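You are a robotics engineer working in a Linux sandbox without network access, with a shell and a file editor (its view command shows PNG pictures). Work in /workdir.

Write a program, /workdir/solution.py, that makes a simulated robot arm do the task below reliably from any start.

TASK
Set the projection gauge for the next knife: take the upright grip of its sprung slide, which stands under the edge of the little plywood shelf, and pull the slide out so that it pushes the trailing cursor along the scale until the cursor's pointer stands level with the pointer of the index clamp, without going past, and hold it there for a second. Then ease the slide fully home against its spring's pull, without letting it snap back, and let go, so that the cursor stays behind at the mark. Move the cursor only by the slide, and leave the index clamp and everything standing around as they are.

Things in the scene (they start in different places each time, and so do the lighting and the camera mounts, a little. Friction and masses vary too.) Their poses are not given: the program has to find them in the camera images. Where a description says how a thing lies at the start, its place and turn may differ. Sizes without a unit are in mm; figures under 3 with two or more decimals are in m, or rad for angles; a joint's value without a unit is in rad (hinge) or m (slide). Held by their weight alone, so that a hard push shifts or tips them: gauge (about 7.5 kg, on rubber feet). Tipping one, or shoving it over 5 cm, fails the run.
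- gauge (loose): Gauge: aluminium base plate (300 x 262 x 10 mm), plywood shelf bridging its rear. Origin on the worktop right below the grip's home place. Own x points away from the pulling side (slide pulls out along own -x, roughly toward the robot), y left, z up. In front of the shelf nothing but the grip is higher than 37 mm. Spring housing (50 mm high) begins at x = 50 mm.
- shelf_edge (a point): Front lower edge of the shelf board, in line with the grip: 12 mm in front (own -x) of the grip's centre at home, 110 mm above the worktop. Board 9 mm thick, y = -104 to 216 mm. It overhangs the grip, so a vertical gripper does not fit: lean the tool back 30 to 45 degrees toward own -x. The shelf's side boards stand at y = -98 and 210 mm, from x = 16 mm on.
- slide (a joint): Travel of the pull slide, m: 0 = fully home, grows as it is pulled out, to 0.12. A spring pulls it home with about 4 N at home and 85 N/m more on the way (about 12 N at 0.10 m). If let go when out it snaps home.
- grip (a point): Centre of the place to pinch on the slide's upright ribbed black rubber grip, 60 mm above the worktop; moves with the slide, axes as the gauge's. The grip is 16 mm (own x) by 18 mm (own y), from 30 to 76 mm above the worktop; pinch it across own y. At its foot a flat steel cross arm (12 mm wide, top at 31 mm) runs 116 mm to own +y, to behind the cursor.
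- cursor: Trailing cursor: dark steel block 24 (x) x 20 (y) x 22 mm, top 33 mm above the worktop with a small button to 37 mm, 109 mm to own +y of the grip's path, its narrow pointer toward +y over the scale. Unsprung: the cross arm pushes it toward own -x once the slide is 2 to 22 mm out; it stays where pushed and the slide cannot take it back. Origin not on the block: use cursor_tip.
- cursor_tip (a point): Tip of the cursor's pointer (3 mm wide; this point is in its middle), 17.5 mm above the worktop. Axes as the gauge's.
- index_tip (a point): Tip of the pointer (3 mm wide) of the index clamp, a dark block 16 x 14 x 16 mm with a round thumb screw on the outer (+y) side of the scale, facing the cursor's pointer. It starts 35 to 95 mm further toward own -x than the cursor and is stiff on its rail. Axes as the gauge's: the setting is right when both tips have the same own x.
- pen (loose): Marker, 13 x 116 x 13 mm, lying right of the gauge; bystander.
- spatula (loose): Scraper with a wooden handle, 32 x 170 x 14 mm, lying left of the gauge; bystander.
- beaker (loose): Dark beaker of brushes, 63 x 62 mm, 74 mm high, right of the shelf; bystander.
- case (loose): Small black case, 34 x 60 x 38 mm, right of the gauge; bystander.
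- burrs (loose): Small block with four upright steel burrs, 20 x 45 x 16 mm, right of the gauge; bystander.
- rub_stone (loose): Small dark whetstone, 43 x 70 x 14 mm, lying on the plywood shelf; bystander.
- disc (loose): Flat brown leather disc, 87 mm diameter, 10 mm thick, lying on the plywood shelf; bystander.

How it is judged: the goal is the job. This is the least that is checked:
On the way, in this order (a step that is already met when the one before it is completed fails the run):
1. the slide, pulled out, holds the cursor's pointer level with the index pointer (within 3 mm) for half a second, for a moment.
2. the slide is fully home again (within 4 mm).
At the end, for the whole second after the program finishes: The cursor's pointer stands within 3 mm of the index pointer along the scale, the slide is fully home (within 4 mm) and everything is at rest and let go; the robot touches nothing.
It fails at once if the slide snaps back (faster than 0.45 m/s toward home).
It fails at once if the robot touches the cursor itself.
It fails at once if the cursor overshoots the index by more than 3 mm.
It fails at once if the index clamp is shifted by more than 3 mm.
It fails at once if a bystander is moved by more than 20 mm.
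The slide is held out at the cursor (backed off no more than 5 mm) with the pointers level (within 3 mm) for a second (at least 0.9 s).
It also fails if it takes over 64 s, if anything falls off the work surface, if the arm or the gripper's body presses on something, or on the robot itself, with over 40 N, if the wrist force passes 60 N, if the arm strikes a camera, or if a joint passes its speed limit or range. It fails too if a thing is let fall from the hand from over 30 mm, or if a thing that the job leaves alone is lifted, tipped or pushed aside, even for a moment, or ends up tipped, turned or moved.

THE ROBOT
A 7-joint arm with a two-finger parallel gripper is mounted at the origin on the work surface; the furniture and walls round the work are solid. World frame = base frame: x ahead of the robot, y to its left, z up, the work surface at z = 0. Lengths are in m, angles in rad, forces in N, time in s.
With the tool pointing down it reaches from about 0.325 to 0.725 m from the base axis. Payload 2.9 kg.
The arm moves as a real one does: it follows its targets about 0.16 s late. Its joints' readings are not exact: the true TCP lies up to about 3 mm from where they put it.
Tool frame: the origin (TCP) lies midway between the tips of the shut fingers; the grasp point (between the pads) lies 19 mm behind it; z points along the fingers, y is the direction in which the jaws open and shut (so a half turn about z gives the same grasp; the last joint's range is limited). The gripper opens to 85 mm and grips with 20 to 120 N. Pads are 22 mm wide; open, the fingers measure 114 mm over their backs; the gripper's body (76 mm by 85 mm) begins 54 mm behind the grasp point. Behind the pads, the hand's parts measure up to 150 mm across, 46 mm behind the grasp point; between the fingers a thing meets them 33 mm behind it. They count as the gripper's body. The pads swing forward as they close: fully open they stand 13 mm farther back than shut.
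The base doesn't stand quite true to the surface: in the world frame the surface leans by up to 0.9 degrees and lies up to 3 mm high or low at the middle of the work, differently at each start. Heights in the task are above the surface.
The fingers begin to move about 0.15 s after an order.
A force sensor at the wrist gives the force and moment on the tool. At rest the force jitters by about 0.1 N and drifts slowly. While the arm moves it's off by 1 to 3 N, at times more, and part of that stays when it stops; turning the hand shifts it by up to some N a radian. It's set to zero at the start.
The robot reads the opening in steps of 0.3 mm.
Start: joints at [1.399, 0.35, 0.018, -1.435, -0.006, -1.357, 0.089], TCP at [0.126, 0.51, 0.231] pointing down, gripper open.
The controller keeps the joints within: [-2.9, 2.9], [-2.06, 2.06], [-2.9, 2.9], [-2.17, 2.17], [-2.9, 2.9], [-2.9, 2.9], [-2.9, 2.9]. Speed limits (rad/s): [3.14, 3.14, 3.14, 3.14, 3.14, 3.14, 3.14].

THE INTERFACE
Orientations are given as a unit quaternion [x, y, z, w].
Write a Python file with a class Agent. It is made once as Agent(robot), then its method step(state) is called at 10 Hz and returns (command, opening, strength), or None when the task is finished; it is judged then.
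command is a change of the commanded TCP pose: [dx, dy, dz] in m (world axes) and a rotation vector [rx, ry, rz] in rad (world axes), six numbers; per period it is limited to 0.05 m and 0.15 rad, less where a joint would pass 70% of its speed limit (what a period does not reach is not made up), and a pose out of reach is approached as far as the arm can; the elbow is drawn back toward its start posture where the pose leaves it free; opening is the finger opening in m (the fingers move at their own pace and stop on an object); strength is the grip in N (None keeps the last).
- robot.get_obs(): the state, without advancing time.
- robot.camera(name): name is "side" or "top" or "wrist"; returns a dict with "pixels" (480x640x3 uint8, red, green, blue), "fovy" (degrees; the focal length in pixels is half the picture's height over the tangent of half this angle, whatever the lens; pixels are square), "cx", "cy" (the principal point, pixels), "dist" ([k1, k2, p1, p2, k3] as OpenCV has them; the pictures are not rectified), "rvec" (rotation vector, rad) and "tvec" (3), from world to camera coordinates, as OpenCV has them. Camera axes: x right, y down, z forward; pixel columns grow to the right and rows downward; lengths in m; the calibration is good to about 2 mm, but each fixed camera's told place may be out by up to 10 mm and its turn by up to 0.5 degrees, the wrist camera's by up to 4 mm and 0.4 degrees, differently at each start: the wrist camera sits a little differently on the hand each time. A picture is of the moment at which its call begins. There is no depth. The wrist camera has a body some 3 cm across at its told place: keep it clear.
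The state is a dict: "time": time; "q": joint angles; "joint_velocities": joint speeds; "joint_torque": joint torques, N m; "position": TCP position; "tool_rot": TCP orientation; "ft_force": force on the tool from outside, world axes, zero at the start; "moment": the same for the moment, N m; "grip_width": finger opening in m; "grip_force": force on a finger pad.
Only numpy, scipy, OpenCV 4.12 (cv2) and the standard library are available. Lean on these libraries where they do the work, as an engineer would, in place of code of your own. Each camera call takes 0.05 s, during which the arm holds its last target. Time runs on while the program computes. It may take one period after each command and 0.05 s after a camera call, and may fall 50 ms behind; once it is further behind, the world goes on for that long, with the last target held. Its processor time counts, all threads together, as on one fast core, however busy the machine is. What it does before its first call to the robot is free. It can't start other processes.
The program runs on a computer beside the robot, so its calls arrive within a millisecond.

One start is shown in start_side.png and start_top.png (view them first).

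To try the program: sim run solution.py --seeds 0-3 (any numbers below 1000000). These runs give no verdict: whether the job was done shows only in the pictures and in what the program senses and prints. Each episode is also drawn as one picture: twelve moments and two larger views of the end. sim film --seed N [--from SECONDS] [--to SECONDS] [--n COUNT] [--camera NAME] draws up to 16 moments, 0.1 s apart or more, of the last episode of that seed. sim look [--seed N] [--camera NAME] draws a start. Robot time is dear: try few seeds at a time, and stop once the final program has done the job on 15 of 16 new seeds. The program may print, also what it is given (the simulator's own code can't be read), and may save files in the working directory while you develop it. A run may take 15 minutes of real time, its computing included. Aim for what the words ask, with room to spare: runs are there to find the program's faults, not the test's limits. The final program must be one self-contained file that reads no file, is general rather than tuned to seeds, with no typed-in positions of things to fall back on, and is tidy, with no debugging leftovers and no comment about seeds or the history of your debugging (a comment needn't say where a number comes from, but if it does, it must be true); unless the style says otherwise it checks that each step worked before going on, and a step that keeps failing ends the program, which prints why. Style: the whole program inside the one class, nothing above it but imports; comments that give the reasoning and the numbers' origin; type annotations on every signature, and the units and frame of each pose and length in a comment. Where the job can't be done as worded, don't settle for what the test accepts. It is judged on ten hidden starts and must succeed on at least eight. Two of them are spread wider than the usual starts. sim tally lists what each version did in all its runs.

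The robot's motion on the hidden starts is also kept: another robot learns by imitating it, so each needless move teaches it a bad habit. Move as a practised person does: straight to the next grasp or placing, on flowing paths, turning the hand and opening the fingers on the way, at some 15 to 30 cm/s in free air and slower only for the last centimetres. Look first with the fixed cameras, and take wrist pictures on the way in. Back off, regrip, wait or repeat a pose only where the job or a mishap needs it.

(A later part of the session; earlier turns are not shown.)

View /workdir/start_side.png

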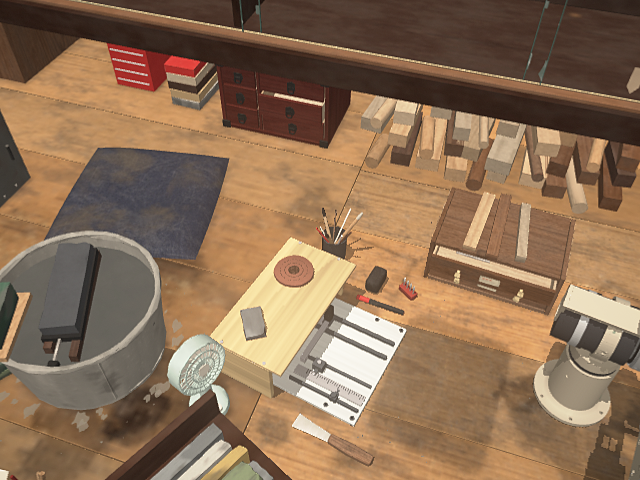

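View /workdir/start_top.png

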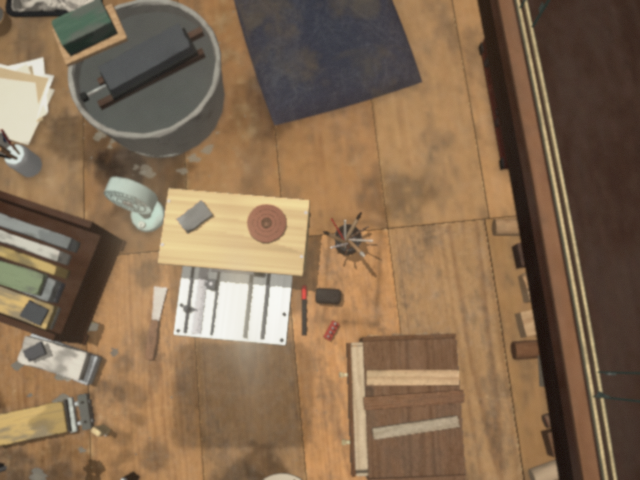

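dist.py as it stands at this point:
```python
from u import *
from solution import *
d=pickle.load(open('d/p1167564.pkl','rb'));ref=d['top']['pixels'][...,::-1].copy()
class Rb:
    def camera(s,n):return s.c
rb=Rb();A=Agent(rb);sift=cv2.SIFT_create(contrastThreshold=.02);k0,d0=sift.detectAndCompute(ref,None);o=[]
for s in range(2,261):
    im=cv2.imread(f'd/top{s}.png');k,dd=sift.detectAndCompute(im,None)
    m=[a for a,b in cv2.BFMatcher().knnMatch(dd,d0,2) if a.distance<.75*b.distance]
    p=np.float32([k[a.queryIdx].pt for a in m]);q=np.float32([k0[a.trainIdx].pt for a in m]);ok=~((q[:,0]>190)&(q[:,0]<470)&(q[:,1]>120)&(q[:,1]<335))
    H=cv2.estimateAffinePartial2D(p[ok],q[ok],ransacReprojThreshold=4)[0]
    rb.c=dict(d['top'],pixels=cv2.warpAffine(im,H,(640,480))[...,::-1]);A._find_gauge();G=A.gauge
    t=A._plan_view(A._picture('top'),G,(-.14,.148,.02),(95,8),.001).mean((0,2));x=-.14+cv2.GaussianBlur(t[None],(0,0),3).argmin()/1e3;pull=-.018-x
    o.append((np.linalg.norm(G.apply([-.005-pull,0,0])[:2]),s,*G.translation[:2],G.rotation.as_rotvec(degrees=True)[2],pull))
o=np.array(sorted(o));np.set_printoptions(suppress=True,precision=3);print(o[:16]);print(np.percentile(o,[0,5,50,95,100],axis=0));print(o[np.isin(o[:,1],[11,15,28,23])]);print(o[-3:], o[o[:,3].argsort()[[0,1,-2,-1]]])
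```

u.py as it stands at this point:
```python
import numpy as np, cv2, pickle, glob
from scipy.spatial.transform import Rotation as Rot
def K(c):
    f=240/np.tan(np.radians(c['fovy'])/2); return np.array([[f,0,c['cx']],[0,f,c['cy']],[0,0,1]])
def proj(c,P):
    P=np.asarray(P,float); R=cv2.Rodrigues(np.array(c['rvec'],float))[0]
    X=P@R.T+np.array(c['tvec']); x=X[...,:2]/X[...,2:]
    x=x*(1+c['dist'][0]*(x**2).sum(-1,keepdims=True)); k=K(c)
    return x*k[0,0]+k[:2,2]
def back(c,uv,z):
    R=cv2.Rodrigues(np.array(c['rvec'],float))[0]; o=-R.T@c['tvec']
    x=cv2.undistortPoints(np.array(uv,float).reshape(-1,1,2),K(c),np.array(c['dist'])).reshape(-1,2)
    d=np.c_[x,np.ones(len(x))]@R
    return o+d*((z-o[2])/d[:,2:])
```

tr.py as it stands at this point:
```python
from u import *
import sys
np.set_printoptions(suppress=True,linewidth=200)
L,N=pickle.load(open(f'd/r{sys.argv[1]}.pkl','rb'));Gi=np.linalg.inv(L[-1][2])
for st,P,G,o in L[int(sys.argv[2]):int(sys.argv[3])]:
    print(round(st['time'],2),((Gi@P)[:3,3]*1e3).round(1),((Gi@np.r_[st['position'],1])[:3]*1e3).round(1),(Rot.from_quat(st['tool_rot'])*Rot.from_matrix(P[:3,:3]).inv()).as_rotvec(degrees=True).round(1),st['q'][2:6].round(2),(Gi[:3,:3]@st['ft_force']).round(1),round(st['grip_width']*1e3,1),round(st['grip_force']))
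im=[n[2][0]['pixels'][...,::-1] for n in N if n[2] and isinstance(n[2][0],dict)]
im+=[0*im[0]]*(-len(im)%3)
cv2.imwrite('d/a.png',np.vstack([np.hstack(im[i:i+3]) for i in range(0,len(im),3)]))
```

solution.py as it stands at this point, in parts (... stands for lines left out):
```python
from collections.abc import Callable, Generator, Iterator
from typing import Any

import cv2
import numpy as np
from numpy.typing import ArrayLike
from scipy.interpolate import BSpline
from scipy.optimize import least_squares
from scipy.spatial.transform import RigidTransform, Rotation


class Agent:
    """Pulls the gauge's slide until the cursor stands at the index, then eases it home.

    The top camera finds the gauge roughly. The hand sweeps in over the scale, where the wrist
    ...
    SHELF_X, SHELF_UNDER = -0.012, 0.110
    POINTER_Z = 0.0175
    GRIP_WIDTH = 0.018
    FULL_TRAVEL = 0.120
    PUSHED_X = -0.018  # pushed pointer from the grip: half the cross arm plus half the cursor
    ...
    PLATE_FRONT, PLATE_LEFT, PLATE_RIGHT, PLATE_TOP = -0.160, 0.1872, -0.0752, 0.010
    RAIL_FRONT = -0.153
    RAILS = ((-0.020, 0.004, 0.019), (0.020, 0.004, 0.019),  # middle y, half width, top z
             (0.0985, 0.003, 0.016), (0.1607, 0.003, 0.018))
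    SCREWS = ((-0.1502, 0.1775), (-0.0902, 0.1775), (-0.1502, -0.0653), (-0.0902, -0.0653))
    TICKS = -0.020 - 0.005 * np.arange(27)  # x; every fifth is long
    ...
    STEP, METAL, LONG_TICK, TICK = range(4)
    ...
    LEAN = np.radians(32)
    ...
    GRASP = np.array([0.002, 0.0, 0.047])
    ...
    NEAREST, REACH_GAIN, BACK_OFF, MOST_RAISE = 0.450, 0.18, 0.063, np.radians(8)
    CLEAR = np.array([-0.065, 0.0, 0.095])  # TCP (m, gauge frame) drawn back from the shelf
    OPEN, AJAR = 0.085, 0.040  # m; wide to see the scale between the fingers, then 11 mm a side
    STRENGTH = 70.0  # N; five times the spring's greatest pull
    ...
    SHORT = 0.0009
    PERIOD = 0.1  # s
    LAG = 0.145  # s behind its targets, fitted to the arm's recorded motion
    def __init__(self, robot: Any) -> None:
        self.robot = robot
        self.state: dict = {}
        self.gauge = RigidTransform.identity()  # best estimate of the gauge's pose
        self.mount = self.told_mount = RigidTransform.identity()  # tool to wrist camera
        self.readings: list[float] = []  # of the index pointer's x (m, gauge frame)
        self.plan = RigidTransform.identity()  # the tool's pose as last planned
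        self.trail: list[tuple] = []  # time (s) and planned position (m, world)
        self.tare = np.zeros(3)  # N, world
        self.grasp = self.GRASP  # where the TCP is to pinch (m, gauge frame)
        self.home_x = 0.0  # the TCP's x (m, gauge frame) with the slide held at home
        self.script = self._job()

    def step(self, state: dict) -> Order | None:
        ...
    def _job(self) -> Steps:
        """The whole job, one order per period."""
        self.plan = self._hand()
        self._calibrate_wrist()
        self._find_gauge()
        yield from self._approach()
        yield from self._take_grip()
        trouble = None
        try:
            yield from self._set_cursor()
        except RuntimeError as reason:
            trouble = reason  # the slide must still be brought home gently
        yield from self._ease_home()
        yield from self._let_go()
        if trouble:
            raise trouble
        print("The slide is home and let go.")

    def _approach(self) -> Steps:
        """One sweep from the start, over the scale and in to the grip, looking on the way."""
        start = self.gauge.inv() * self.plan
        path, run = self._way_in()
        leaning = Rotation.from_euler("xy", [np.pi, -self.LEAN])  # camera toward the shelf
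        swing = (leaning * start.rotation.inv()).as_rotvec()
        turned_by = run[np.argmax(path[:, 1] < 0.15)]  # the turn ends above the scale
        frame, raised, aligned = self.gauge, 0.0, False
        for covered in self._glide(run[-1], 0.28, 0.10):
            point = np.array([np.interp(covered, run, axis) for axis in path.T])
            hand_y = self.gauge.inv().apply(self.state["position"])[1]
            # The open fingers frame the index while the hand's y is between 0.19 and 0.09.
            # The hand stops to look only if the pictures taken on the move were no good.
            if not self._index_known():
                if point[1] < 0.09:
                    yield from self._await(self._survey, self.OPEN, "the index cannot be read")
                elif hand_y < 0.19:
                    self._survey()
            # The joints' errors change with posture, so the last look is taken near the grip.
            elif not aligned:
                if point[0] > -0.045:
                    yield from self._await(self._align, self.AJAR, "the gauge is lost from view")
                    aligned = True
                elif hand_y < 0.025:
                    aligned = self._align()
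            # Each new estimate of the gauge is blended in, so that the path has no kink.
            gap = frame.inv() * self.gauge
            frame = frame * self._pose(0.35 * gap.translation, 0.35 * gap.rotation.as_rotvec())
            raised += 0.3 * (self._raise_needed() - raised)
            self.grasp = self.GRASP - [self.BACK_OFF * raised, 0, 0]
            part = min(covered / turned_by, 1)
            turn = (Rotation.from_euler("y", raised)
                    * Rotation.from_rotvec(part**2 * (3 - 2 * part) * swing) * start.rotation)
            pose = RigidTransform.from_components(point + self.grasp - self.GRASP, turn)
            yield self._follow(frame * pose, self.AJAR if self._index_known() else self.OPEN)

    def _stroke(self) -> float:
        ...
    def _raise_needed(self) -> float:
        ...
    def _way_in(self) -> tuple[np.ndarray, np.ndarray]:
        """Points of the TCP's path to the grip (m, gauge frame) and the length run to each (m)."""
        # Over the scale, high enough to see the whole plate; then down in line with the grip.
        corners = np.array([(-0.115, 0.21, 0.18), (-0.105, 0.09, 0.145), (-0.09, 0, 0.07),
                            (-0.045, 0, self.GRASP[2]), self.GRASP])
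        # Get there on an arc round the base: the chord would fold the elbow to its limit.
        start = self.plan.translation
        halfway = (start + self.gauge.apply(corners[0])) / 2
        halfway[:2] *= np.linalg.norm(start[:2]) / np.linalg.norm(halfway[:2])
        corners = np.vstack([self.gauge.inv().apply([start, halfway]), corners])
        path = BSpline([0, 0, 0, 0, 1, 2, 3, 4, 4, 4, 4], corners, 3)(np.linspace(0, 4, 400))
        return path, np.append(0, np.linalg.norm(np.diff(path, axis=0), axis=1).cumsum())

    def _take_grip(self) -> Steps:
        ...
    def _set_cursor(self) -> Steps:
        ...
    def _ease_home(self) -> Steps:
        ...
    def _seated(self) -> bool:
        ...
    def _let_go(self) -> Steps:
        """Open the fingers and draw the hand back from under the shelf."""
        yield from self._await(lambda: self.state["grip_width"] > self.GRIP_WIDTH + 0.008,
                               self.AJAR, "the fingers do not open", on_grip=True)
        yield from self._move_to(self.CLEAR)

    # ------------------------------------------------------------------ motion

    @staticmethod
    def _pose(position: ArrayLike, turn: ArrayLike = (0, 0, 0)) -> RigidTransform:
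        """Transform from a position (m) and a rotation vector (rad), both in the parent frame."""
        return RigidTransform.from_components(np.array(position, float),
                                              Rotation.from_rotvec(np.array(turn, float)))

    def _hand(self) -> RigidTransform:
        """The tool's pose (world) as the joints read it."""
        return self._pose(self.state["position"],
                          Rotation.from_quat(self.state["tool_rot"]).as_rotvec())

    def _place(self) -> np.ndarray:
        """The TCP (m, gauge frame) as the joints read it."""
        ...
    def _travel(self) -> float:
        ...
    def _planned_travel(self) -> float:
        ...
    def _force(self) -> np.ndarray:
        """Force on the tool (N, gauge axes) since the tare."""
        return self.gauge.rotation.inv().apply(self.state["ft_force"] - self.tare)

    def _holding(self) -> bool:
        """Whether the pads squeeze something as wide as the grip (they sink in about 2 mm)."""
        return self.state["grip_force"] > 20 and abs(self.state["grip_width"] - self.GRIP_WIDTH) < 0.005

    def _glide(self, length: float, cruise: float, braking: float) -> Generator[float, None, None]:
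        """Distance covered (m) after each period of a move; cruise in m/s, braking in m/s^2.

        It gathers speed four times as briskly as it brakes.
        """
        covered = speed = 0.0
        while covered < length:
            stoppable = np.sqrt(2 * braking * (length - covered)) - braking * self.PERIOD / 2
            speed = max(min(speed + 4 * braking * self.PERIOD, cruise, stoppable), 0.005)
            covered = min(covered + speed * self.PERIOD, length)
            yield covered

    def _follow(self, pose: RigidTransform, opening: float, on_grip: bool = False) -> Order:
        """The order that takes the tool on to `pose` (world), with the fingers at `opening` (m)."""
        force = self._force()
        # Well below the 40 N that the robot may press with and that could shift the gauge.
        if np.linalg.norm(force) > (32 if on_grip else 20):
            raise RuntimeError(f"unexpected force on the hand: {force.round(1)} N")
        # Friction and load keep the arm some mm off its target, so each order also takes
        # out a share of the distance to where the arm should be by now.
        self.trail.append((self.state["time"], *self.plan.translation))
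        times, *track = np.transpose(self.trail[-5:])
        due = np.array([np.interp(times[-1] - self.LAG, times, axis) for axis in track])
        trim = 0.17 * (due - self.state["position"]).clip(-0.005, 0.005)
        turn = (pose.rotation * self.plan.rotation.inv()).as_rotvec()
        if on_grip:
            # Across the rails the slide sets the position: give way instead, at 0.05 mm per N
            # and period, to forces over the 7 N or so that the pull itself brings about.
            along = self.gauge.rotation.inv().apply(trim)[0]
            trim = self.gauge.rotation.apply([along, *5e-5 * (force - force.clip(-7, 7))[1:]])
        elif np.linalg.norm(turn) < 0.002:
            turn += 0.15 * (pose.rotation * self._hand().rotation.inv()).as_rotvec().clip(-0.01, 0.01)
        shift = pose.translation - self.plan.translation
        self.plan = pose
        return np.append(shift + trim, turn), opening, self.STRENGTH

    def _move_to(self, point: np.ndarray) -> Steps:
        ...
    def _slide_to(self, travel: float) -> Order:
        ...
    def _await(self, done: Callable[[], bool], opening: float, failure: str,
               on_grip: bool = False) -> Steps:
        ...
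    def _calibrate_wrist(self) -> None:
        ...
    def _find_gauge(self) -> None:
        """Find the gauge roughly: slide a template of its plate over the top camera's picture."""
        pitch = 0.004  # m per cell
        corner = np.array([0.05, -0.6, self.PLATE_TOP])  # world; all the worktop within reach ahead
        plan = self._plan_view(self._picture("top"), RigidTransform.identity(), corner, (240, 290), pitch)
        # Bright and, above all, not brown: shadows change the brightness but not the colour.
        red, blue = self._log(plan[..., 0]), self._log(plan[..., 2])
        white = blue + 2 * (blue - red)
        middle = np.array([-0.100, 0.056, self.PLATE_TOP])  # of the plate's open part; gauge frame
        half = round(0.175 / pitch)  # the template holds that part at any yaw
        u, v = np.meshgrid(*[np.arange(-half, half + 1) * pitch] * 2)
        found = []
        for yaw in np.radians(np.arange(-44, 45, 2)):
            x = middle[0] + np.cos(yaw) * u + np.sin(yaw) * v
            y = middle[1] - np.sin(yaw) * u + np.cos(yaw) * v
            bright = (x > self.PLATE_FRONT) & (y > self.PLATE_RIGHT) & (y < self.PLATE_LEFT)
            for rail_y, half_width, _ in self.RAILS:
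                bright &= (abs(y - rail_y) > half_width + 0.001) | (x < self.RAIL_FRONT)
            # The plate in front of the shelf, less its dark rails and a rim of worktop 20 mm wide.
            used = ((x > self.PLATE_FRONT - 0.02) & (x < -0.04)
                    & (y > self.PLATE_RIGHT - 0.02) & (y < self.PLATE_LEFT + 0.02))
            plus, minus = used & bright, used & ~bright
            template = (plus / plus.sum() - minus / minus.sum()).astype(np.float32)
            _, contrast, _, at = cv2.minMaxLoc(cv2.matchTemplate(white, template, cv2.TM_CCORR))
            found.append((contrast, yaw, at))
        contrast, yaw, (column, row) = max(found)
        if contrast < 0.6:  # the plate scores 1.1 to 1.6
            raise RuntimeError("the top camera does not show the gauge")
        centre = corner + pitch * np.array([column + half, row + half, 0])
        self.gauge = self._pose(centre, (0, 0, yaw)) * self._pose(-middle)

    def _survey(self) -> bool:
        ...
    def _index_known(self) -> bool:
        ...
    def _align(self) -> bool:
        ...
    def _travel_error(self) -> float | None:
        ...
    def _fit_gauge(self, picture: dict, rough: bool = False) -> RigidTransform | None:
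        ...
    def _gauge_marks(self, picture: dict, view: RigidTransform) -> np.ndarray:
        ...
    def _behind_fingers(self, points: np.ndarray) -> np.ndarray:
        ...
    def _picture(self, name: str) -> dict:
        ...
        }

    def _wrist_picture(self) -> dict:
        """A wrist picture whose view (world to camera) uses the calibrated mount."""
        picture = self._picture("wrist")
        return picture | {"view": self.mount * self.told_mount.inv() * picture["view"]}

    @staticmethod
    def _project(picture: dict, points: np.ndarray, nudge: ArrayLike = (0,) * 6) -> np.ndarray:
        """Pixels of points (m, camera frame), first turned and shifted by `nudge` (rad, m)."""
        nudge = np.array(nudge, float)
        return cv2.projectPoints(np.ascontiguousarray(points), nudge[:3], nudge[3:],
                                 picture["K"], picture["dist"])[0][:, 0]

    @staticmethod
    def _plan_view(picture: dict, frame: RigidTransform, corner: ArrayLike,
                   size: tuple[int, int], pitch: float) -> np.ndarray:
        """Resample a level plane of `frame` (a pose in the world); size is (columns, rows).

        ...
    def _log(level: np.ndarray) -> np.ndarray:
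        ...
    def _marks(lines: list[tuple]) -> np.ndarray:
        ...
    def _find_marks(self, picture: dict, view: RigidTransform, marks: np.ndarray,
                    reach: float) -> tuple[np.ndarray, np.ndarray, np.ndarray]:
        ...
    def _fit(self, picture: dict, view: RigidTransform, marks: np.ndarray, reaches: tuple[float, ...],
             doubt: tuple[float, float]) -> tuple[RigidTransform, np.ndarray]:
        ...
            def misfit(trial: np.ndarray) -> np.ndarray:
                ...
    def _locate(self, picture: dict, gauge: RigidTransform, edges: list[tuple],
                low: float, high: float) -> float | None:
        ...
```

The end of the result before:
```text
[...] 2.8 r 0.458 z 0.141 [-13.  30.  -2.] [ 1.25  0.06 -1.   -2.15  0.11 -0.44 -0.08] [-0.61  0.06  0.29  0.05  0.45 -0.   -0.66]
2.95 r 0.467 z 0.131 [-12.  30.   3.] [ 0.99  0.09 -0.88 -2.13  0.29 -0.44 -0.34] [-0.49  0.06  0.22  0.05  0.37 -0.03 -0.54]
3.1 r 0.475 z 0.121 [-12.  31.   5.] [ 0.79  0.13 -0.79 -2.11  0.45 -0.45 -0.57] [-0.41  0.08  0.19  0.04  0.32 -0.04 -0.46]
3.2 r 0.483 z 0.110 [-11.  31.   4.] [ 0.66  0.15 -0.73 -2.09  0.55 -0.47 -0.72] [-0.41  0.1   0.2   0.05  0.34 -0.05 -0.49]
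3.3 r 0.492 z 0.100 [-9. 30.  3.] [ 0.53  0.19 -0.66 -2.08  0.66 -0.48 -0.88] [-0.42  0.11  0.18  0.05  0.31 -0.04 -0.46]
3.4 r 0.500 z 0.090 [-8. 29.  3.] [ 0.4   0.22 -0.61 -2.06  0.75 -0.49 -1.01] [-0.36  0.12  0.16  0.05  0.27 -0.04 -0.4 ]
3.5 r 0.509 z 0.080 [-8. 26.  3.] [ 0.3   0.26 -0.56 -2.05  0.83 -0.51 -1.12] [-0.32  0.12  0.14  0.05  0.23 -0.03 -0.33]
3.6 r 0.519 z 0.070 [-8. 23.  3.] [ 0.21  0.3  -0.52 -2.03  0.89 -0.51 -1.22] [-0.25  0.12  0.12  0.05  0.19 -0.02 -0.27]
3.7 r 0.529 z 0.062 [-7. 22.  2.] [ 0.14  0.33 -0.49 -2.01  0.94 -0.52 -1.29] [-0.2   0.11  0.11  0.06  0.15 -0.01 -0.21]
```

```bash
cd /workdir; echo "np.save('d/dist.npy',o)" >> dist.py; python3 dist.py >/dev/null; cat > pathsim.py <<'E'
from u import *
from scipy.interpolate import BSpline
from scipy.optimize import least_squares
np.set_printoptions(suppress=True,precision=2,linewidth=200)
d=pickle.load(open('d/p1167564.pkl','rb'))
print('fan head',least_squares(lambda p:np.r_[proj(d['top'],p)-[152,183],proj(d['side'],p)-[192,372]],[.6,.2,.1]).x)
OFF=np.array([[0,0,.1139],[0,.0328,.1139],[0,.0328,.2119],[0,-.0285,.2119],[0,-.0285,.1927],[0,-.0263,.1927],[0,-.0263,.1564],[0,0,.1564]])
AX=np.array([[0,0,1],[0,1,0],[0,0,1],[0,-1,0],[0,0,1],[0,-1,0],[0,0,1.]])
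def fk(q):
    R=np.eye(3);p=OFF[0].copy();O=[];Z=[]
    for i in range(7):
        O.append(p.copy());Z.append(R@AX[i]);R=R@cv2.Rodrigues(AX[i]*q[i])[0];p=p+R@OFF[i+1]
    Z=np.array(Z);return p,R@np.diag([-1,-1,1]),np.vstack([np.cross(Z,p-np.array(O)).T,Z.T])
q0=np.array([1.399,.35,.018,-1.435,-.006,-1.357,.089]);ss=lambda u:(lambda u:u*u*(3-2*u))(np.clip(u,0,1))
def sim(g,C,mode,bulge):
    Rg=Rot.from_euler('z',g[2],degrees=True);o=np.r_[g[:2],0];p0,R0,_=fk(q0);R0=Rot.from_matrix(R0)
    c=o+Rg.apply(C);h=(p0+c[0])/2;h[:2]*=bulge/np.linalg.norm(h[:2])
    path=BSpline([0,0,0,0,1,2,3,4,4,4,4],np.vstack([p0,h,c]),3)(np.linspace(0,4,400));run=np.r_[0,np.linalg.norm(np.diff(path,axis=0),axis=1).cumsum()];pg=Rg.inv().apply(path-o)
    tb=run[np.argmax(pg[:,1]<.15)];te=run[np.argmax((pg[:,0]>-.04)&(pg[:,1]<.02))];q=q0.copy();s=v=0;Q=[];lean15=0
    while s<run[-1]:
        v=max(min(v+.04,.28,np.sqrt(.2*(run[-1]-s))-.005),.005);s=min(s+v*.1,run[-1]);p=np.array([np.interp(s,run,k) for k in path.T]);L=np.radians(32)
        if mode==0:R=Rot.from_rotvec(ss(s/tb)*(Rg*Rot.from_euler('xy',[np.pi,-L])*R0.inv()).as_rotvec())*R0
        else:
            l=L*ss((s-(te-mode))/mode)
            if s<tb:lean15=np.degrees(l)
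            R=Rg*Rot.from_euler('y',-l)*Rg.inv()*Rot.from_rotvec(ss(s/tb)*(Rg*Rot.from_euler('x',np.pi)*R0.inv()).as_rotvec())*R0
        for k in range(2):
            a,b,J=fk(q);Ji=np.linalg.pinv(J);q=q+Ji@np.r_[p-a,(R*Rot.from_matrix(b).inv()).as_rotvec()]+(np.eye(7)-Ji@J)@(q0-q)*.015
        Q.append(q)
    Q=np.array(Q);return Q[:,3].min(),Q[:,1].min(),np.abs(np.diff(Q,axis=0)).max()*10/3.14,lean15,np.linalg.norm(path[:,:2]-[.68,.25],axis=1).min()
D=np.load('d/dist.npy')[:,2:5];D=D[::4]
g=(.002,0,.047)
for name,C,mode,b in(('old',[(-.115,.21,.18),(-.105,.09,.145),(-.09,0,.07),(-.045,0,.047),g],0,.525),
  ('a',[(-.09,.21,.18),(-.085,.09,.15),(-.075,0,.08),(-.04,0,.047),g],.4,.54),
  ('b',[(-.09,.21,.18),(-.085,.09,.15),(-.075,0,.08),(-.04,0,.047),g],.5,.54),
  ('c',[(-.09,.21,.18),(-.085,.09,.15),(-.075,0,.08),(-.04,0,.047),g],.33,.54)):
    r=np.array([sim(x,np.array(C),mode,b) for x in D]);print(name,'share over limit',(r[:,0]<-2.13).mean().round(2),np.percentile(r,[0,10,50,100],axis=0).T.tolist() and np.percentile(r,[0,10,50,100],axis=0).T.ravel(),np.array(sim([.571,-.046,11.6],np.array(C),mode,b)))
E
python3 pathsim.py
```

```text
fan head [0.71 0.26 0.13]
old share over limit 0.46 [-2.43 -2.25 -2.12 -1.95 -0.15 -0.04  0.13  0.25  0.25  0.28  0.43  1.39  0.    0.    0.    0.    0.16  0.2   0.25  0.3 ] [-2.25 -0.05  0.8   0.    0.29]
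a share over limit 0.08 [-2.35 -2.09 -1.98 -1.76  0.16  0.21  0.31  0.34  0.25  0.26  0.28  0.44 12.73 13.04 13.95 15.51  0.14  0.18  0.23  0.28] [-2.06  0.19  0.4  12.96  0.26]
b share over limit 0.08 [-2.36 -2.1  -1.99 -1.81  0.12  0.18  0.29  0.34  0.21  0.23  0.28  0.46 18.16 18.41 19.14 20.36  0.14  0.18  0.23  0.28] [-2.07  0.16  0.41 18.35  0.26]
c share over limit 0.08 [-2.35 -2.08 -1.97 -1.74  0.19  0.24  0.31  0.34  0.27  0.28  0.31  0.43  7.35  7.68  8.67 10.42  0.14  0.18  0.23  0.28] [-2.05  0.22  0.4   7.6   0.26]
```

```bash
cd /workdir; python3 - <<'E'
s=open('solution.py').read()
def rep(a,b):
    global s
    assert a in s,a
    s=s.replace(a,b)
def cut(a,b,new=''):
    global s
    i=s.index(a);j=s.index(b,i);s=s[:i]+new+s[j:]
rep("import RigidTransform, Rotation","import RigidTransform, Rotation, Slerp")
cut("        leaning = Rotation","        for covered in self._glide(run[-1]",'''        upright = Rotation.from_euler("x", np.pi)  # camera toward the shelf
        swing = (upright * start.rotation.inv()).as_rotvec()
        # The hand is square to the gauge once above the scale (m along the path). It leans as late
        # as it can, over the last 0.5 m before the shelf, since leaning folds the elbow.
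        turned_by = run[np.argmax(path[:, 1] < 0.15)]
        leant_by = run[np.argmax((path[:, 0] > -0.04) & (path[:, 1] < 0.02))]
        frame, raised, aligned, in_line = self.gauge, 0.0, False, False
''')
rep('''            hand_y = self.gauge.inv().apply(self.state["position"])[1]
''','''            hand_y = self._place()[1]
''')
rep('''                    aligned = self._align()
''','''                    aligned = self._align()
            # The fingers pass the grip with 11 mm to spare, so the hand must be in line first.
            elif not in_line and point[0] > -0.028:
                yield from self._await(lambda: abs(self._place()[1]) < 0.008, self.AJAR,
                                       "the hand does not come in line with the grip")
                in_line = True
''')
cut("            part = min(covered","            pose = Rigid",'''            lean = (self.LEAN - raised) * self._ease(1 - (leant_by - covered) / 0.5)
            turn = (Rotation.from_euler("y", -lean)
                    * Rotation.from_rotvec(self._ease(covered / turned_by) * swing) * start.rotation)
''')
rep("(-0.115, 0.21, 0.18), (-0.105, 0.09, 0.145), (-0.09, 0, 0.07),\n                            (-0.045, 0,","(-0.09, 0.21, 0.18), (-0.085, 0.09, 0.15), (-0.075, 0, 0.08),\n                            (-0.04, 0,")
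rep("if point[0] > -0.045:","if point[0] > -0.04:")
rep("    def _glide(",'''    @staticmethod
    def _ease(part: float) -> float:
        """Rise smoothly from 0 to 1 as `part` does."""
        part = np.clip(part, 0, 1)
        return part**2 * (3 - 2 * part)

    def _glide(''')
cut("        # Friction and load keep","        if on_grip:\n            # Across",'''        # Friction and load keep the arm some mm off its target, and near a joint's limit the
        # controller drops motion. So each order also makes up a share of the way to where the
        # tool should be by now; a sixth a period settles without swinging, given the lag.
        self.trail = self.trail[-4:] + [(self.state["time"], self.plan)]
        times, poses = zip(*self.trail)
        poses, then = RigidTransform.concatenate(poses), times[-1] - self.LAG
        due = np.array([np.interp(then, times, axis) for axis in poses.translation.T])
        trim = (due - self.state["position"]) / 6
        turn = (pose.rotation * self.plan.rotation.inv()).as_rotvec()
''')
cut("        elif np.linalg.norm(turn)","        shift = pose.tr",'''        else:
            turn += (Slerp(times, poses.rotation)(then) * self._hand().rotation.inv()).as_rotvec() / 6
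''')
rep("        self.plan = self._hand()\n","        self.plan = self._hand()\n        self.trail = [(self.state[\"time\"] - 1, self.plan)]  # at rest until now\n")
rep("self.trail: list[tuple] = []  # time (s) and planned position (m, world)","self.trail: list[tuple[float, RigidTransform]] = []  # recent times (s) and planned poses")
rep('''        plan = self._plan_view(self._picture("top"), RigidTransform.identity(), corner, (240, 290), pitch)''','''        world = RigidTransform.identity()
        plan = self._plan_view(self._picture("top"), world, corner, (240, 290), pitch)''')
rep("# Well below the 40 N that the robot may press with and that could shift the gauge.","# Below the 40 N that the robot may press with; on the grip the spring's pull adds in.")
open('solution.py','w').write(s)
E
cat solution.py dev.txt > dev.py; for s in 1010 1014 112; do sim run dev.py --seeds $s; done | tee o.txt; python3 tr.py 47878 0 62;  python3 tr.py 50109 18 55
```

```text
seed 1010: ran (15.4 s)
  peaks (forces smoothed over 0.04 s; joint_speed as a share of its limit): {'wrist_N': 16.68, 'joint_speed': 0.6}
  printed:
     t2.50 [-90 170 168] share 0.72 [ 7.4 -1.4  6.9]
          loc -105.02 
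     t2.65 [-95 140 158] share 0.78 [ 0.6 -0.6 -1.1]
          loc -104.85 
     t3.50 [-74  22  95] share 0.80 [ 1.4 -0.6 -4.8]
     pinch 4.85-5.45 [ 2.9  0.8 45.4] [-5.4  4.   4.3] gauge [ 0.569 -0.047  0.001] [ 0.6 -0.6 11.5]
     t6.95 [-70   0  46] share 0.99 [-0.2  0.2 -0. ]
          loc -90.82 exp -91.12
     t7.70 [-83   0  46] share 1.00 [-0.5 -0.2  0.1]
          loc -103.84 exp -103.98
    Held with the cursor 1.1 mm short of the index.
     let go 11.15 travel 0.07 [-4.3  5.8  7. ]
    The slide is home and let go.
     done 12.6 max q4 -2.15
     t14.05 [-100  140  130] share 0.96 [-1.2  0.2  2.3]
    SHORT BY 0.93 mm
    log 47878 cpu 0.058
seed 1010 drawn, picture: /workdir/pics/film_37_1010.png
1 run
seed 1014: ran (14.8 s)
  peaks (forces smoothed over 0.04 s; joint_speed as a share of its limit): {'wrist_N': 16.19, 'joint_speed': 0.41}
  printed:
     t2.70 [-90 179 169] share 0.78 [ 4.4 -1.9  1.1]
          loc -84.2 
     t2.85 [-92 150 165] share 0.73 [ 0.5 -0.1 -3.9]
          loc -84.3 
     t3.80 [-75  16  87] share 0.78 [ 2.1 -1.5 -0.9]
     pinch 5.15-5.65 [ 4.2  1.4 45.5] [ 1.4 -0.2 -4.6] gauge [ 0.587 -0.112 -0.004] [ 0.8 -0.3 12.1]
     t6.85 [-47   1  46] share 0.96 [-0.8  0.4 -0. ]
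          loc -68.9 exp -69.12
     t7.60 [-61   1  46] share 0.98 [-0.2  0.3  0.2]
          loc -83.16 exp -83.09
    Held with the cursor 1.1 mm short of the index.
     let go 10.55 travel 0.10 [-1.3  4.9 11.1]
    The slide is home and let go.
     done 11.9 max q4 -2.01
     t13.45 [-100  139  131] share 0.97 [-2.2  0.7  0.4]
    SHORT BY 1.35 mm
    log 47650 cpu 0.052
seed 1014 drawn, picture: /workdir/pics/film_38_1014.png
1 run
seed 112: ran (16.65 s)
  peaks (forces smoothed over 0.04 s; joint_speed as a share of its limit): {'wrist_N': 20.4, 'joint_speed': 0.65}
  printed:
     t2.10 [-107  184  171] share 0.37 None
     t2.25 [-95 158 166] share 0.58 [ -0.1 -12.4  -5.3]
          loc -94.46 
     t2.40 [-88 150 164] share 0.72 [1.5 1.9 3.3]
          loc -94.57 
     t3.35 [-77  20  85] share 0.61 [ 4.3 -0.4 -3.2]
     pinch 4.60-5.60 [-6.3  2.3 47.1] [ 4.3  2.6 -9.3] gauge [ 0.473  0.003 -0.005] [  0.6  -0.9 -15.8]
     t7.00 [-69   2  48] share 0.97 [-1.2  1.8  0.8]
          loc -81.09 exp -80.64
     t8.85 [-81   3  48] share 0.99 [-0.1  2.7  1.4]
          loc -94.14 exp -92.72
    Held with the cursor 0.4 mm short of the index.
     let go 12.50 travel -1.41 [ 0.2  6.2 10.3]
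    The slide is home and let go.
     done 13.8 max q4 -2.17
     t15.30 [-98 143 131] share 0.96 [-2.2  3.7  1.3]
    SHORT BY 0.67 mm
    log 50109 cpu 0.059
seed 112 drawn, picture: /workdir/pics/film_39_112.png
1 run
0.0 [-317.7  633.7  224. ] [-320.8  636.2  224.4] [-0.  0.  0.] [ 0.02 -1.43 -0.01 -1.36] [0. 0. 0.] 85.5 0
0.2 [-311.5  628.6  223.2] [-320.7  636.2  224.5] [ 0.  -0.   0.1] [ 0.02 -1.43 -0.01 -1.36] [ 0.  -0.1  0. ] 85.5 0
0.3 [-302.4  621.   222. ] [-319.9  635.7  224.6] [ 0.  -0.   0.6] [ 0.02 -1.43 -0.01 -1.36] [-0.1  0.3  0.1] 84.9 0
0.4 [-290.3  610.6  220.3] [-317.3  633.9  225.6] [ 0.1 -0.1  1.5] [ 0.02 -1.44 -0.01 -1.35] [-2.7  1.1  0.4] 84.9 0
0.5 [-275.6  597.2  218.3] [-307.1  625.8  225.2] [ 0.1 -0.3  2.3] [ 0.01 -1.45 -0.01 -1.35] [-0.3 -0.4  0.5] 84.9 0
0.6 [-258.3  580.7  215.8] [-295.3  615.2  223.6] [ 0.1 -0.3  3.4] [-0.   -1.46 -0.   -1.34] [-0.6 -0.4 -0.2] 84.9 0
0.7 [-238.9  560.7  212.9] [-281.3  602.4  221.5] [ 0.1 -0.2  5. ] [-0.02 -1.47  0.   -1.34] [-0.4  1.4 -0.1] 84.9 0
0.8 [-220.5  539.9  210. ] [-264.9  586.9  218.8] [ 0.1 -0.1  6.7] [-0.03 -1.49  0.01 -1.33] [ 0.5  1.1 -0.5] 84.9 0
0.9 [-203.   518.2  207.2] [-246.8  568.8  215.9] [ 0.1 -0.1  8.1] [-0.05 -1.5   0.02 -1.32] [-0.5  0.8 -0.3] 84.9 0
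1.0 [-186.6  495.7  204.3] [-228.4  549.   212.8] [ 0.  -0.   9.4] [-0.08 -1.52  0.03 -1.31] [-0.6  0.4  0.4] 84.9 0
1.1 [-171.5  472.3  201.4] [-210.8  528.   209.7] [ 0.  -0.  10.5] [-0.1  -1.53  0.03 -1.3 ] [0.2 0.3 0.5] 84.9 0
1.2 [-157.9  448.   198.6] [-194.   506.   206.6] [ 0.  -0.  11.2] [-0.12 -1.54  0.04 -1.29] [0.4 0.1 0.3] 84.9 0
1.3 [-145.8  422.9  195.8] [-178.3  483.   203.5] [-0.   0.1 11.8] [-0.15 -1.56  0.05 -1.28] [-0.7  1.5 -0. ] 84.9 0
1.4 [-135.3  397.1  192.9] [-163.9  459.   200.5] [-0.2  0.7 12. ] [-0.17 -1.57  0.06 -1.26] [-0.3  1.2  0.7] 84.9 0
1.5 [-126.5  370.7  190.1] [-150.7  433.8  197.4] [-0.6  1.6 11.9] [-0.2  -1.59  0.06 -1.25] [-0.7  1.   1.8] 84.9 0
1.6 [-119.5  343.7  187.3] [-138.4  406.8  194.5] [-1.   2.7 11.4] [-0.22 -1.61  0.06 -1.23] [-0.4 -0.4 -0.1] 84.9 0
1.7 [-114.   316.4  184.5] [-128.8  379.6  191.5] [-1.3  3.7 10.6] [-0.25 -1.63  0.06 -1.2 ] [-0.9 -0.5  0.2] 84.9 0
1.8 [-110.   288.9  181.6] [-122.3  355.3  188.4] [-1.5  4.6  9.8] [-0.28 -1.67  0.06 -1.17] [-0.7  0.   1.1] 84.9 0
1.9 [-106.9  261.9  178.5] [-116.5  328.4  185.7] [-1.9  5.3  8.7] [-0.3  -1.71  0.05 -1.12] [-0.3  0.9  0.4] 84.9 0
2.0 [-104.2  236.   175.4] [-112.7  300.9  182.8] [-2.2  5.8  7.4] [-0.33 -1.76  0.04 -1.07] [0.9 0.6 0.1] 84.9 0
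2.1 [-101.8  211.1  171.9] [-109.  274.  180.] [-2.3  5.9  5.8] [-0.36 -1.81  0.03 -1.01] [-0.2  0.3 -0.4] 84.9 0
2.2 [-99.7 187.3 168.1] [-106.1  247.6  176.9] [-2.1  5.9  4.2] [-0.38 -1.86  0.01 -0.95] [-0.3 -0.5  0.5] 84.9 0
2.3 [-97.8 164.5 163.6] [-103.5  222.3  173.5] [-1.8  5.7  2.6] [-0.41 -1.9   0.   -0.88] [-0.   0.5  0.5] 84.9 0
2.4 [-96.1 142.9 158.4] [-101.3  198.   169.8] [-1.4  5.5  1.1] [-0.43 -1.95  0.   -0.81] [ 0.   0.4 -0.1] 84.9 0
2.5 [-92.4 123.3 153.6] [-99.  173.7 165.8] [-1.   5.4  0.5] [-0.45 -1.98  0.   -0.75] [-1.   0.8  0.1] 84.9 0
2.65 [-89.5 104.  147.3] [-97.1 145.3 159.8] [-0.8  4.6  0.1] [-0.47 -2.03  0.02 -0.66] [-1.  -0.1 -0.1] 84.9 0
2.8 [-87.2  86.4 139.6] [-93.9 125.1 155. ] [-0.8  3.8  0.1] [-0.49 -2.05  0.06 -0.6 ] [-0.2  0.2 -0. ] 84.9 0
2.9 [-85.   70.4 131.2] [-90.7 113.7 151.3] [-0.6  3.4  0.7] [-0.49 -2.07  0.11 -0.55] [-0.8 -0.7  0.9] 79.3 0
3.0 [-82.7  55.8 122.1] [-88.7  94.4 144.9] [-0.6  2.9  0.5] [-0.49 -2.08  0.18 -0.5 ] [-0.3 -0.1  0.3] 65.9 0
3.1 [-80.1  42.8 112.7] [-86.8  75.5 137.1] [-0.5  2.4  0.2] [-0.47 -2.09  0.27 -0.46] [-0.5  0.5  0.1] 51.1 0
3.2 [-76.9  31.5 103.1] [-84.7  59.5 128.5] [-0.5  1.9  0.1] [-0.44 -2.1   0.37 -0.42] [-0.3  0.5 -0.3] 40.1 0
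3.3 [-72.9  21.8  93.4] [-82.   45.7 119.2] [-0.5  1.4 -0. ] [-0.39 -2.1   0.47 -0.4 ] [-0.9 -0.4  0.3] 40.1 0
3.4 [-67.8  14.1  83.9] [-78.9  33.6 109.7] [-0.5  1.  -0.1] [-0.35 -2.1   0.57 -0.38] [-0.7  0.6  0.7] 40.1 0
3.5 [-60.8   8.1  73.4] [-76.3  23.5  99. ] [-0.7  0.6 -0.2] [-0.3  -2.1   0.66 -0.36] [-0.4  0.2  0.5] 40.1 0
3.65 [-52.9   4.3  64.8] [-73.1  13.5  84.5] [-0.7  0.4 -0.3] [-0.24 -2.1   0.75 -0.35] [-0.6 -0.1  0.5] 40.1 0
3.75 [-44.4   2.1  58.4] [-67.4   8.2  76.2] [-0.6  0.2 -0.2] [-0.2  -2.09  0.8  -0.34] [-0.3 -1.1  0.2] 40.1 0
3.85 [-35.9   1.   54. ] [-60.    3.7  67.9] [-0.5  0.  -0.2] [-0.17 -2.07  0.84 -0.33] [-0.6 -0.3  0.1] 40.1 0
3.95 [-28.    0.5  51.1] [-51.1   0.6  60.9] [-0.4 -0.1 -0.3] [-0.14 -2.06  0.87 -0.33] [-0.7 -0.2 -0. ] 40.1 0
4.05 [-20.8   0.2  49.3] [-40.5   0.1  55.3] [-0.2 -0.2 -0.2] [-0.13 -2.03  0.88 -0.32] [-0.8 -0.3  0.1] 40.1 0
4.15 [-14.6   0.1  48.2] [-30.6   0.6  51. ] [-0.1 -0.2  0. ] [-0.12 -2.01  0.89 -0.32] [-0.3  0.1 -0.3] 40.1 0
4.25 [-9.4  0.1 47.6] [-22.1   0.7  48.2] [ 0.1 -0.2 -0.1] [-0.12 -1.99  0.89 -0.32] [-0.2  0.3 -0.4] 40.1 0
4.35 [-5.1  0.  47.3] [-14.9   1.1  46.5] [ 0.2 -0.1 -0.1] [-0.12 -1.98  0.88 -0.32] [-0.7 -0.3 -0.2] 40.1 0
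4.45 [-1.8  0.  47.1] [-8.8  1.6 45.6] [ 0.1 -0.1 -0. ] [-0.12 -1.96  0.87 -0.32] [-0.2  0.4 -0.3] 40.1 0
4.55 [ 0.4  0.  47. ] [-3.7  2.3 45.4] [ 0.1 -0.1  0.1] [-0.12 -1.95  0.86 -0.32] [-0.6  0.4  0.2] 40.1 0
4.65 [ 1.7  0.  47. ] [ 0.1  3.  45.4] [ 0.  -0.1  0.2] [-0.12 -1.94  0.85 -0.32] [-0.1 -0.1  0.2] 40.1 0
4.75 [ 2.  0. 47.] [ 2.6  4.2 45.5] [ 0.  -0.1  0.4] [-0.12 -1.94  0.84 -0.32] [-0.5  0.3  0.4] 40.1 0
4.85 [ 2.  0. 47.] [ 4.1  5.3 45.7] [ 0.  -0.   0.5] [-0.12 -1.93  0.83 -0.32] [-0.2  0.9 -0.1] 40.1 0
4.95 [ 2.  0. 47.] [ 3.5  2.6 45.9] [-0.   0.   0.3] [-0.12 -1.93  0.83 -0.32] [-0.6 -0.1  0.4] 40.1 0
5.05 [ 2.  0. 47.] [ 3.1  1.1 45.7] [-0.   0.1  0.2] [-0.11 -1.93  0.82 -0.32] [-0.4  0.1  0.5] 40.1 0
5.15 [ 2.  0. 47.] [ 2.9  0.1 45.4] [0.  0.2 0.1] [-0.11 -1.93  0.82 -0.32] [-0.3 -0.   0. ] 34.2 0
5.25 [ 2.  0. 47.] [ 2.9 -0.  45.2] [0.2 0.2 0. ] [-0.1  -1.93  0.81 -0.32] [-3.8  7.4  6.3] 19.3 5
5.35 [ 2.  0. 47.] [ 2.9  0.8 45.4] [0.2 0.2 0.2] [-0.1  -1.93  0.81 -0.32] [-8.4  3.7  5.9] 16.3 68
5.45 [ 0.9  0.  47. ] [ 2.9  0.8 45.4] [0.2 0.3 0.2] [-0.09 -1.93  0.8  -0.32] [-6.1  3.9  4.7] 16.3 68
5.55 [-3.1  0.  47. ] [ 2.8  0.8 45.4] [0.2 0.2 0.2] [-0.09 -1.93  0.8  -0.32] [-4.3  3.7  3.1] 16.3 68
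5.65 [-9.1  0.  47. ] [ 2.6  0.8 45.5] [0.2 0.1 0.1] [-0.08 -1.94  0.8  -0.31] [ 4.2  2.8 -4.9] 16.3 68
5.75 [-17.1   0.   47. ] [-0.7  0.8 45.6] [0.2 0.1 0.1] [-0.08 -1.95  0.8  -0.31] [ 5.1  2.9 -5.5] 16.3 68
5.85 [-25.   0.  47.] [-5.9  0.7 45.6] [0.1 0.2 0.1] [-0.07 -1.96  0.8  -0.31] [ 5.2  3.  -5.7] 16.3 68
5.95 [-32.4   0.   47. ] [-12.6   0.6  45.7] [0.1 0.2 0.1] [-0.06 -1.98  0.81 -0.3 ] [ 5.7  2.7 -6.1] 16.3 68
6.05 [-39.3   0.   47. ] [-19.8   0.6  45.7] [0.1 0.1 0.1] [-0.05 -2.    0.82 -0.3 ] [ 8.9  1.8 -9.2] 16.3 68
6.15 [-45.6   0.   47. ] [-27.2   0.5  45.8] [0.1 0.1 0.1] [-0.04 -2.02  0.83 -0.29] [ 8.9  2.8 -9.5] 16.3 68
6.25 [-51.5   0.   47. ] [-34.3   0.4  45.8] [0.1 0.1 0.1] [-0.03 -2.04  0.84 -0.29] [ 9.3  2.3 -9.7] 16.3 68
6.35 [-56.9   0.   47. ] [-41.    0.3  45.9] [0.1 0.1 0.1] [-0.02 -2.05  0.86 -0.29] [10.1  2.5 -9.7] 16.3 68
1.9 [-104.9  191.   175.1] [-137.   238.5  183.2] [-0.5  6.8  7.7] [-0.4  -1.71 -0.05 -1.04] [ 1.1  0.  -0. ] 84.9 0
2.0 [-96.8 170.  169.8] [-121.8  218.2  179.5] [-0.   6.4  4.5] [-0.44 -1.76 -0.09 -0.99] [ 0.6 -0.5  0.7] 84.9 0
2.1 [-91.8 149.3 163.9] [-109.4  197.5  175.6] [0.6 5.8 1.6] [-0.47 -1.82 -0.13 -0.92] [-0.6 -0.8  1.3] 84.9 0
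2.25 [-89.2 124.8 155.7] [-97.7 171.3 170. ] [ 0.9  4.7 -0.3] [-0.51 -1.9  -0.2  -0.85] [ 0.7 -0.2  0.7] 84.9 0
2.4 [-91.  103.8 147.6] [-91.4 149.4 164.2] [ 0.5  2.5 -0.9] [-0.55 -1.97 -0.26 -0.78] [ 1.2  0.  -0.2] 84.9 0
2.55 [-92.   85.2 138.9] [-88.8 125.6 156.6] [ 0.2  0.9 -1.1] [-0.59 -2.05 -0.33 -0.71] [-0.5  0.6  0.1] 84.9 0
2.65 [-92.   68.6 129.6] [-89.4 109.2 150.2] [ 0.2  0.5 -0.9] [-0.62 -2.1  -0.36 -0.67] [0.7 0.1 0.5] 79.3 0
2.75 [-91.1  53.8 120. ] [-90.6  91.3 141.9] [ 0.2  0.5 -0.6] [-0.71 -2.14 -0.35 -0.62] [ 0.5 -0.5  1.6] 65.9 0
2.85 [-89.4  40.7 110.2] [-93.9  74.3 129.4] [ 0.4  1.3 -0.3] [-0.85 -2.16 -0.24 -0.56] [ 1.   0.1 -0.4] 51.1 0
2.95 [-86.7  29.4 100.4] [-95.6  59.8 118.8] [0.3 1.8 0.1] [-0.97 -2.17 -0.07 -0.51] [ 0.  -0.4  0.5] 40.1 0
3.05 [-83.   20.   90.5] [-95.   47.7 110.6] [0.3 1.7 0.5] [-1.06 -2.17  0.13 -0.47] [-0.3 -0.6 -0.4] 40.1 0
3.15 [-78.1  12.6  80.9] [-92.9  38.5 103.1] [0.2 1.2 0.9] [-1.11 -2.17  0.32 -0.45] [ 0.4 -0.1 -0.6] 40.1 0
3.25 [-71.7   7.4  72.1] [-89.   30.9  95.3] [0.2 0.6 1.2] [-1.13 -2.17  0.48 -0.43] [-0.1  0.4 -0.5] 40.1 0
3.35 [-62.5   3.9  63.8] [-82.3  21.5  87.9] [ 0.  -0.1  0.8] [-1.13 -2.17  0.6  -0.41] [ 0.2 -0.8  0.7] 40.1 0
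3.5 [-53.2   1.9  57.7] [-71.9   8.2  77.7] [-0.2 -0.7 -0. ] [-1.1  -2.17  0.7  -0.38] [ 0.8  1.3 -0.1] 40.1 0
3.6 [-44.3   0.9  53.5] [-67.9   5.   69.1] [-0.4 -0.6  0.2] [-1.06 -2.17  0.72 -0.36] [-0.1 -0.   0.5] 40.1 0
3.7 [-36.2   0.4  50.8] [-59.8   0.3  61.7] [-0.5 -0.4  0. ] [-1.01 -2.16  0.73 -0.34] [ 0.   0.  -0.2] 40.1 0
3.8 [-29.    0.2  49.1] [-49.8  -4.5  56.7] [-0.5 -0.4 -0.4] [-0.97 -2.15  0.74 -0.33] [ 1.1 -2.3  0.2] 40.1 0
3.9 [-22.8   0.1  48.1] [-41.2  -4.5  53.2] [-0.3 -0.4 -0.4] [-0.93 -2.13  0.74 -0.33] [ 0.8 -0.6 -0. ] 40.1 0
4.0 [-17.6   0.   47.5] [-33.2  -4.3  50.8] [-0.2 -0.4 -0.4] [-0.9  -2.11  0.74 -0.33] [ 0.9  0.6 -0.3] 40.1 0
4.1 [-13.4   0.   47.2] [-25.4  -3.9  49.5] [-0.2 -0.5 -0.3] [-0.88 -2.1   0.74 -0.33] [ 0.7 -0.4  0.2] 40.1 0
4.2 [-10.3   0.   47.1] [-18.5  -1.5  48.5] [-0.2 -0.5 -0.2] [-0.87 -2.08  0.75 -0.33] [ 0.8 -0.1  0.7] 40.1 0
4.3 [-8.1  0.  47. ] [-13.7   1.3  47.3] [-0.1 -0.4  0.1] [-0.86 -2.07  0.75 -0.33] [ 1.2 -0.3  0.5] 40.1 0
4.4 [-7.  0. 47.] [-10.3   3.3  46.4] [-0.1 -0.3  0.2] [-0.85 -2.06  0.75 -0.34] [ 0.9 -0.1 -0.1] 40.1 0
4.5 [-6.8  0.  47. ] [-7.9  4.4 46. ] [-0.1 -0.3  0.3] [-0.84 -2.05  0.75 -0.34] [ 0.5 -0.1 -0. ] 40.1 0
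4.6 [-6.8  0.  47. ] [-6.6  4.7 45.8] [-0.  -0.2  0.3] [-0.84 -2.05  0.75 -0.35] [ 0.4 -0.2  0.1] 40.1 0
4.7 [-6.8  0.  47. ] [-6.   4.5 45.8] [ 0.  -0.1  0.3] [-0.84 -2.05  0.75 -0.35] [ 0.5 -0.2  0.1] 40.1 0
4.8 [-6.8  0.  47. ] [-6.   4.1 45.8] [ 0.  -0.1  0.2] [-0.84 -2.04  0.74 -0.35] [ 0.5 -0.3  0.2] 40.1 0
4.9 [-6.8  0.  47. ] [-6.1  3.5 45.7] [-0.  -0.   0.3] [-0.84 -2.04  0.74 -0.35] [ 0.5 -0.1  0.1] 40.1 0
5.0 [-6.8  0.  47. ] [-6.2  3.2 45.7] [-0.1  0.   0.3] [-0.84 -2.04  0.74 -0.35] [ 0.5 -0.3 -0. ] 40.1 0
5.1 [-6.8  0.  47. ] [-6.2  3.  45.6] [-0.1  0.1  0.3] [-0.84 -2.04  0.74 -0.35] [ 0.6 -0.1  0. ] 40.1 0
5.2 [-6.8  0.  47. ] [-6.2  2.8 45.7] [-0.1  0.1  0.3] [-0.84 -2.04  0.74 -0.35] [ 0.4 -0.  -0.1] 40.1 0
5.3 [-6.8  0.  47. ] [-5.8  1.8 46.1] [-0.1  0.   0.2] [-0.84 -2.04  0.74 -0.35] [ 0.5 -0.3 -0.4] 34.2 0
5.4 [-6.8  0.  47. ] [-5.6  1.4 46.6] [-0.1 -0.   0.2] [-0.84 -2.04  0.74 -0.35] [-0.7  6.1  1.4] 19.3 6
5.5 [-6.8  0.  47. ] [-5.8  2.2 47.1] [-0.1 -0.   0.3] [-0.84 -2.04  0.74 -0.35] [ 4.4  4.9 -8.4] 15.7 68
5.6 [-8.3  0.  47. ] [-6.3  2.3 47.1] [-0.1 -0.   0.4] [-0.84 -2.05  0.74 -0.35] [ 4.9  2.5 -9.3] 15.7 69
5.7 [-12.3   0.   47. ] [-6.8  2.2 47.1] [-0.1  0.   0.4] [-0.84 -2.05  0.74 -0.35] [ 4.9  2.5 -8.2] 15.7 69
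```

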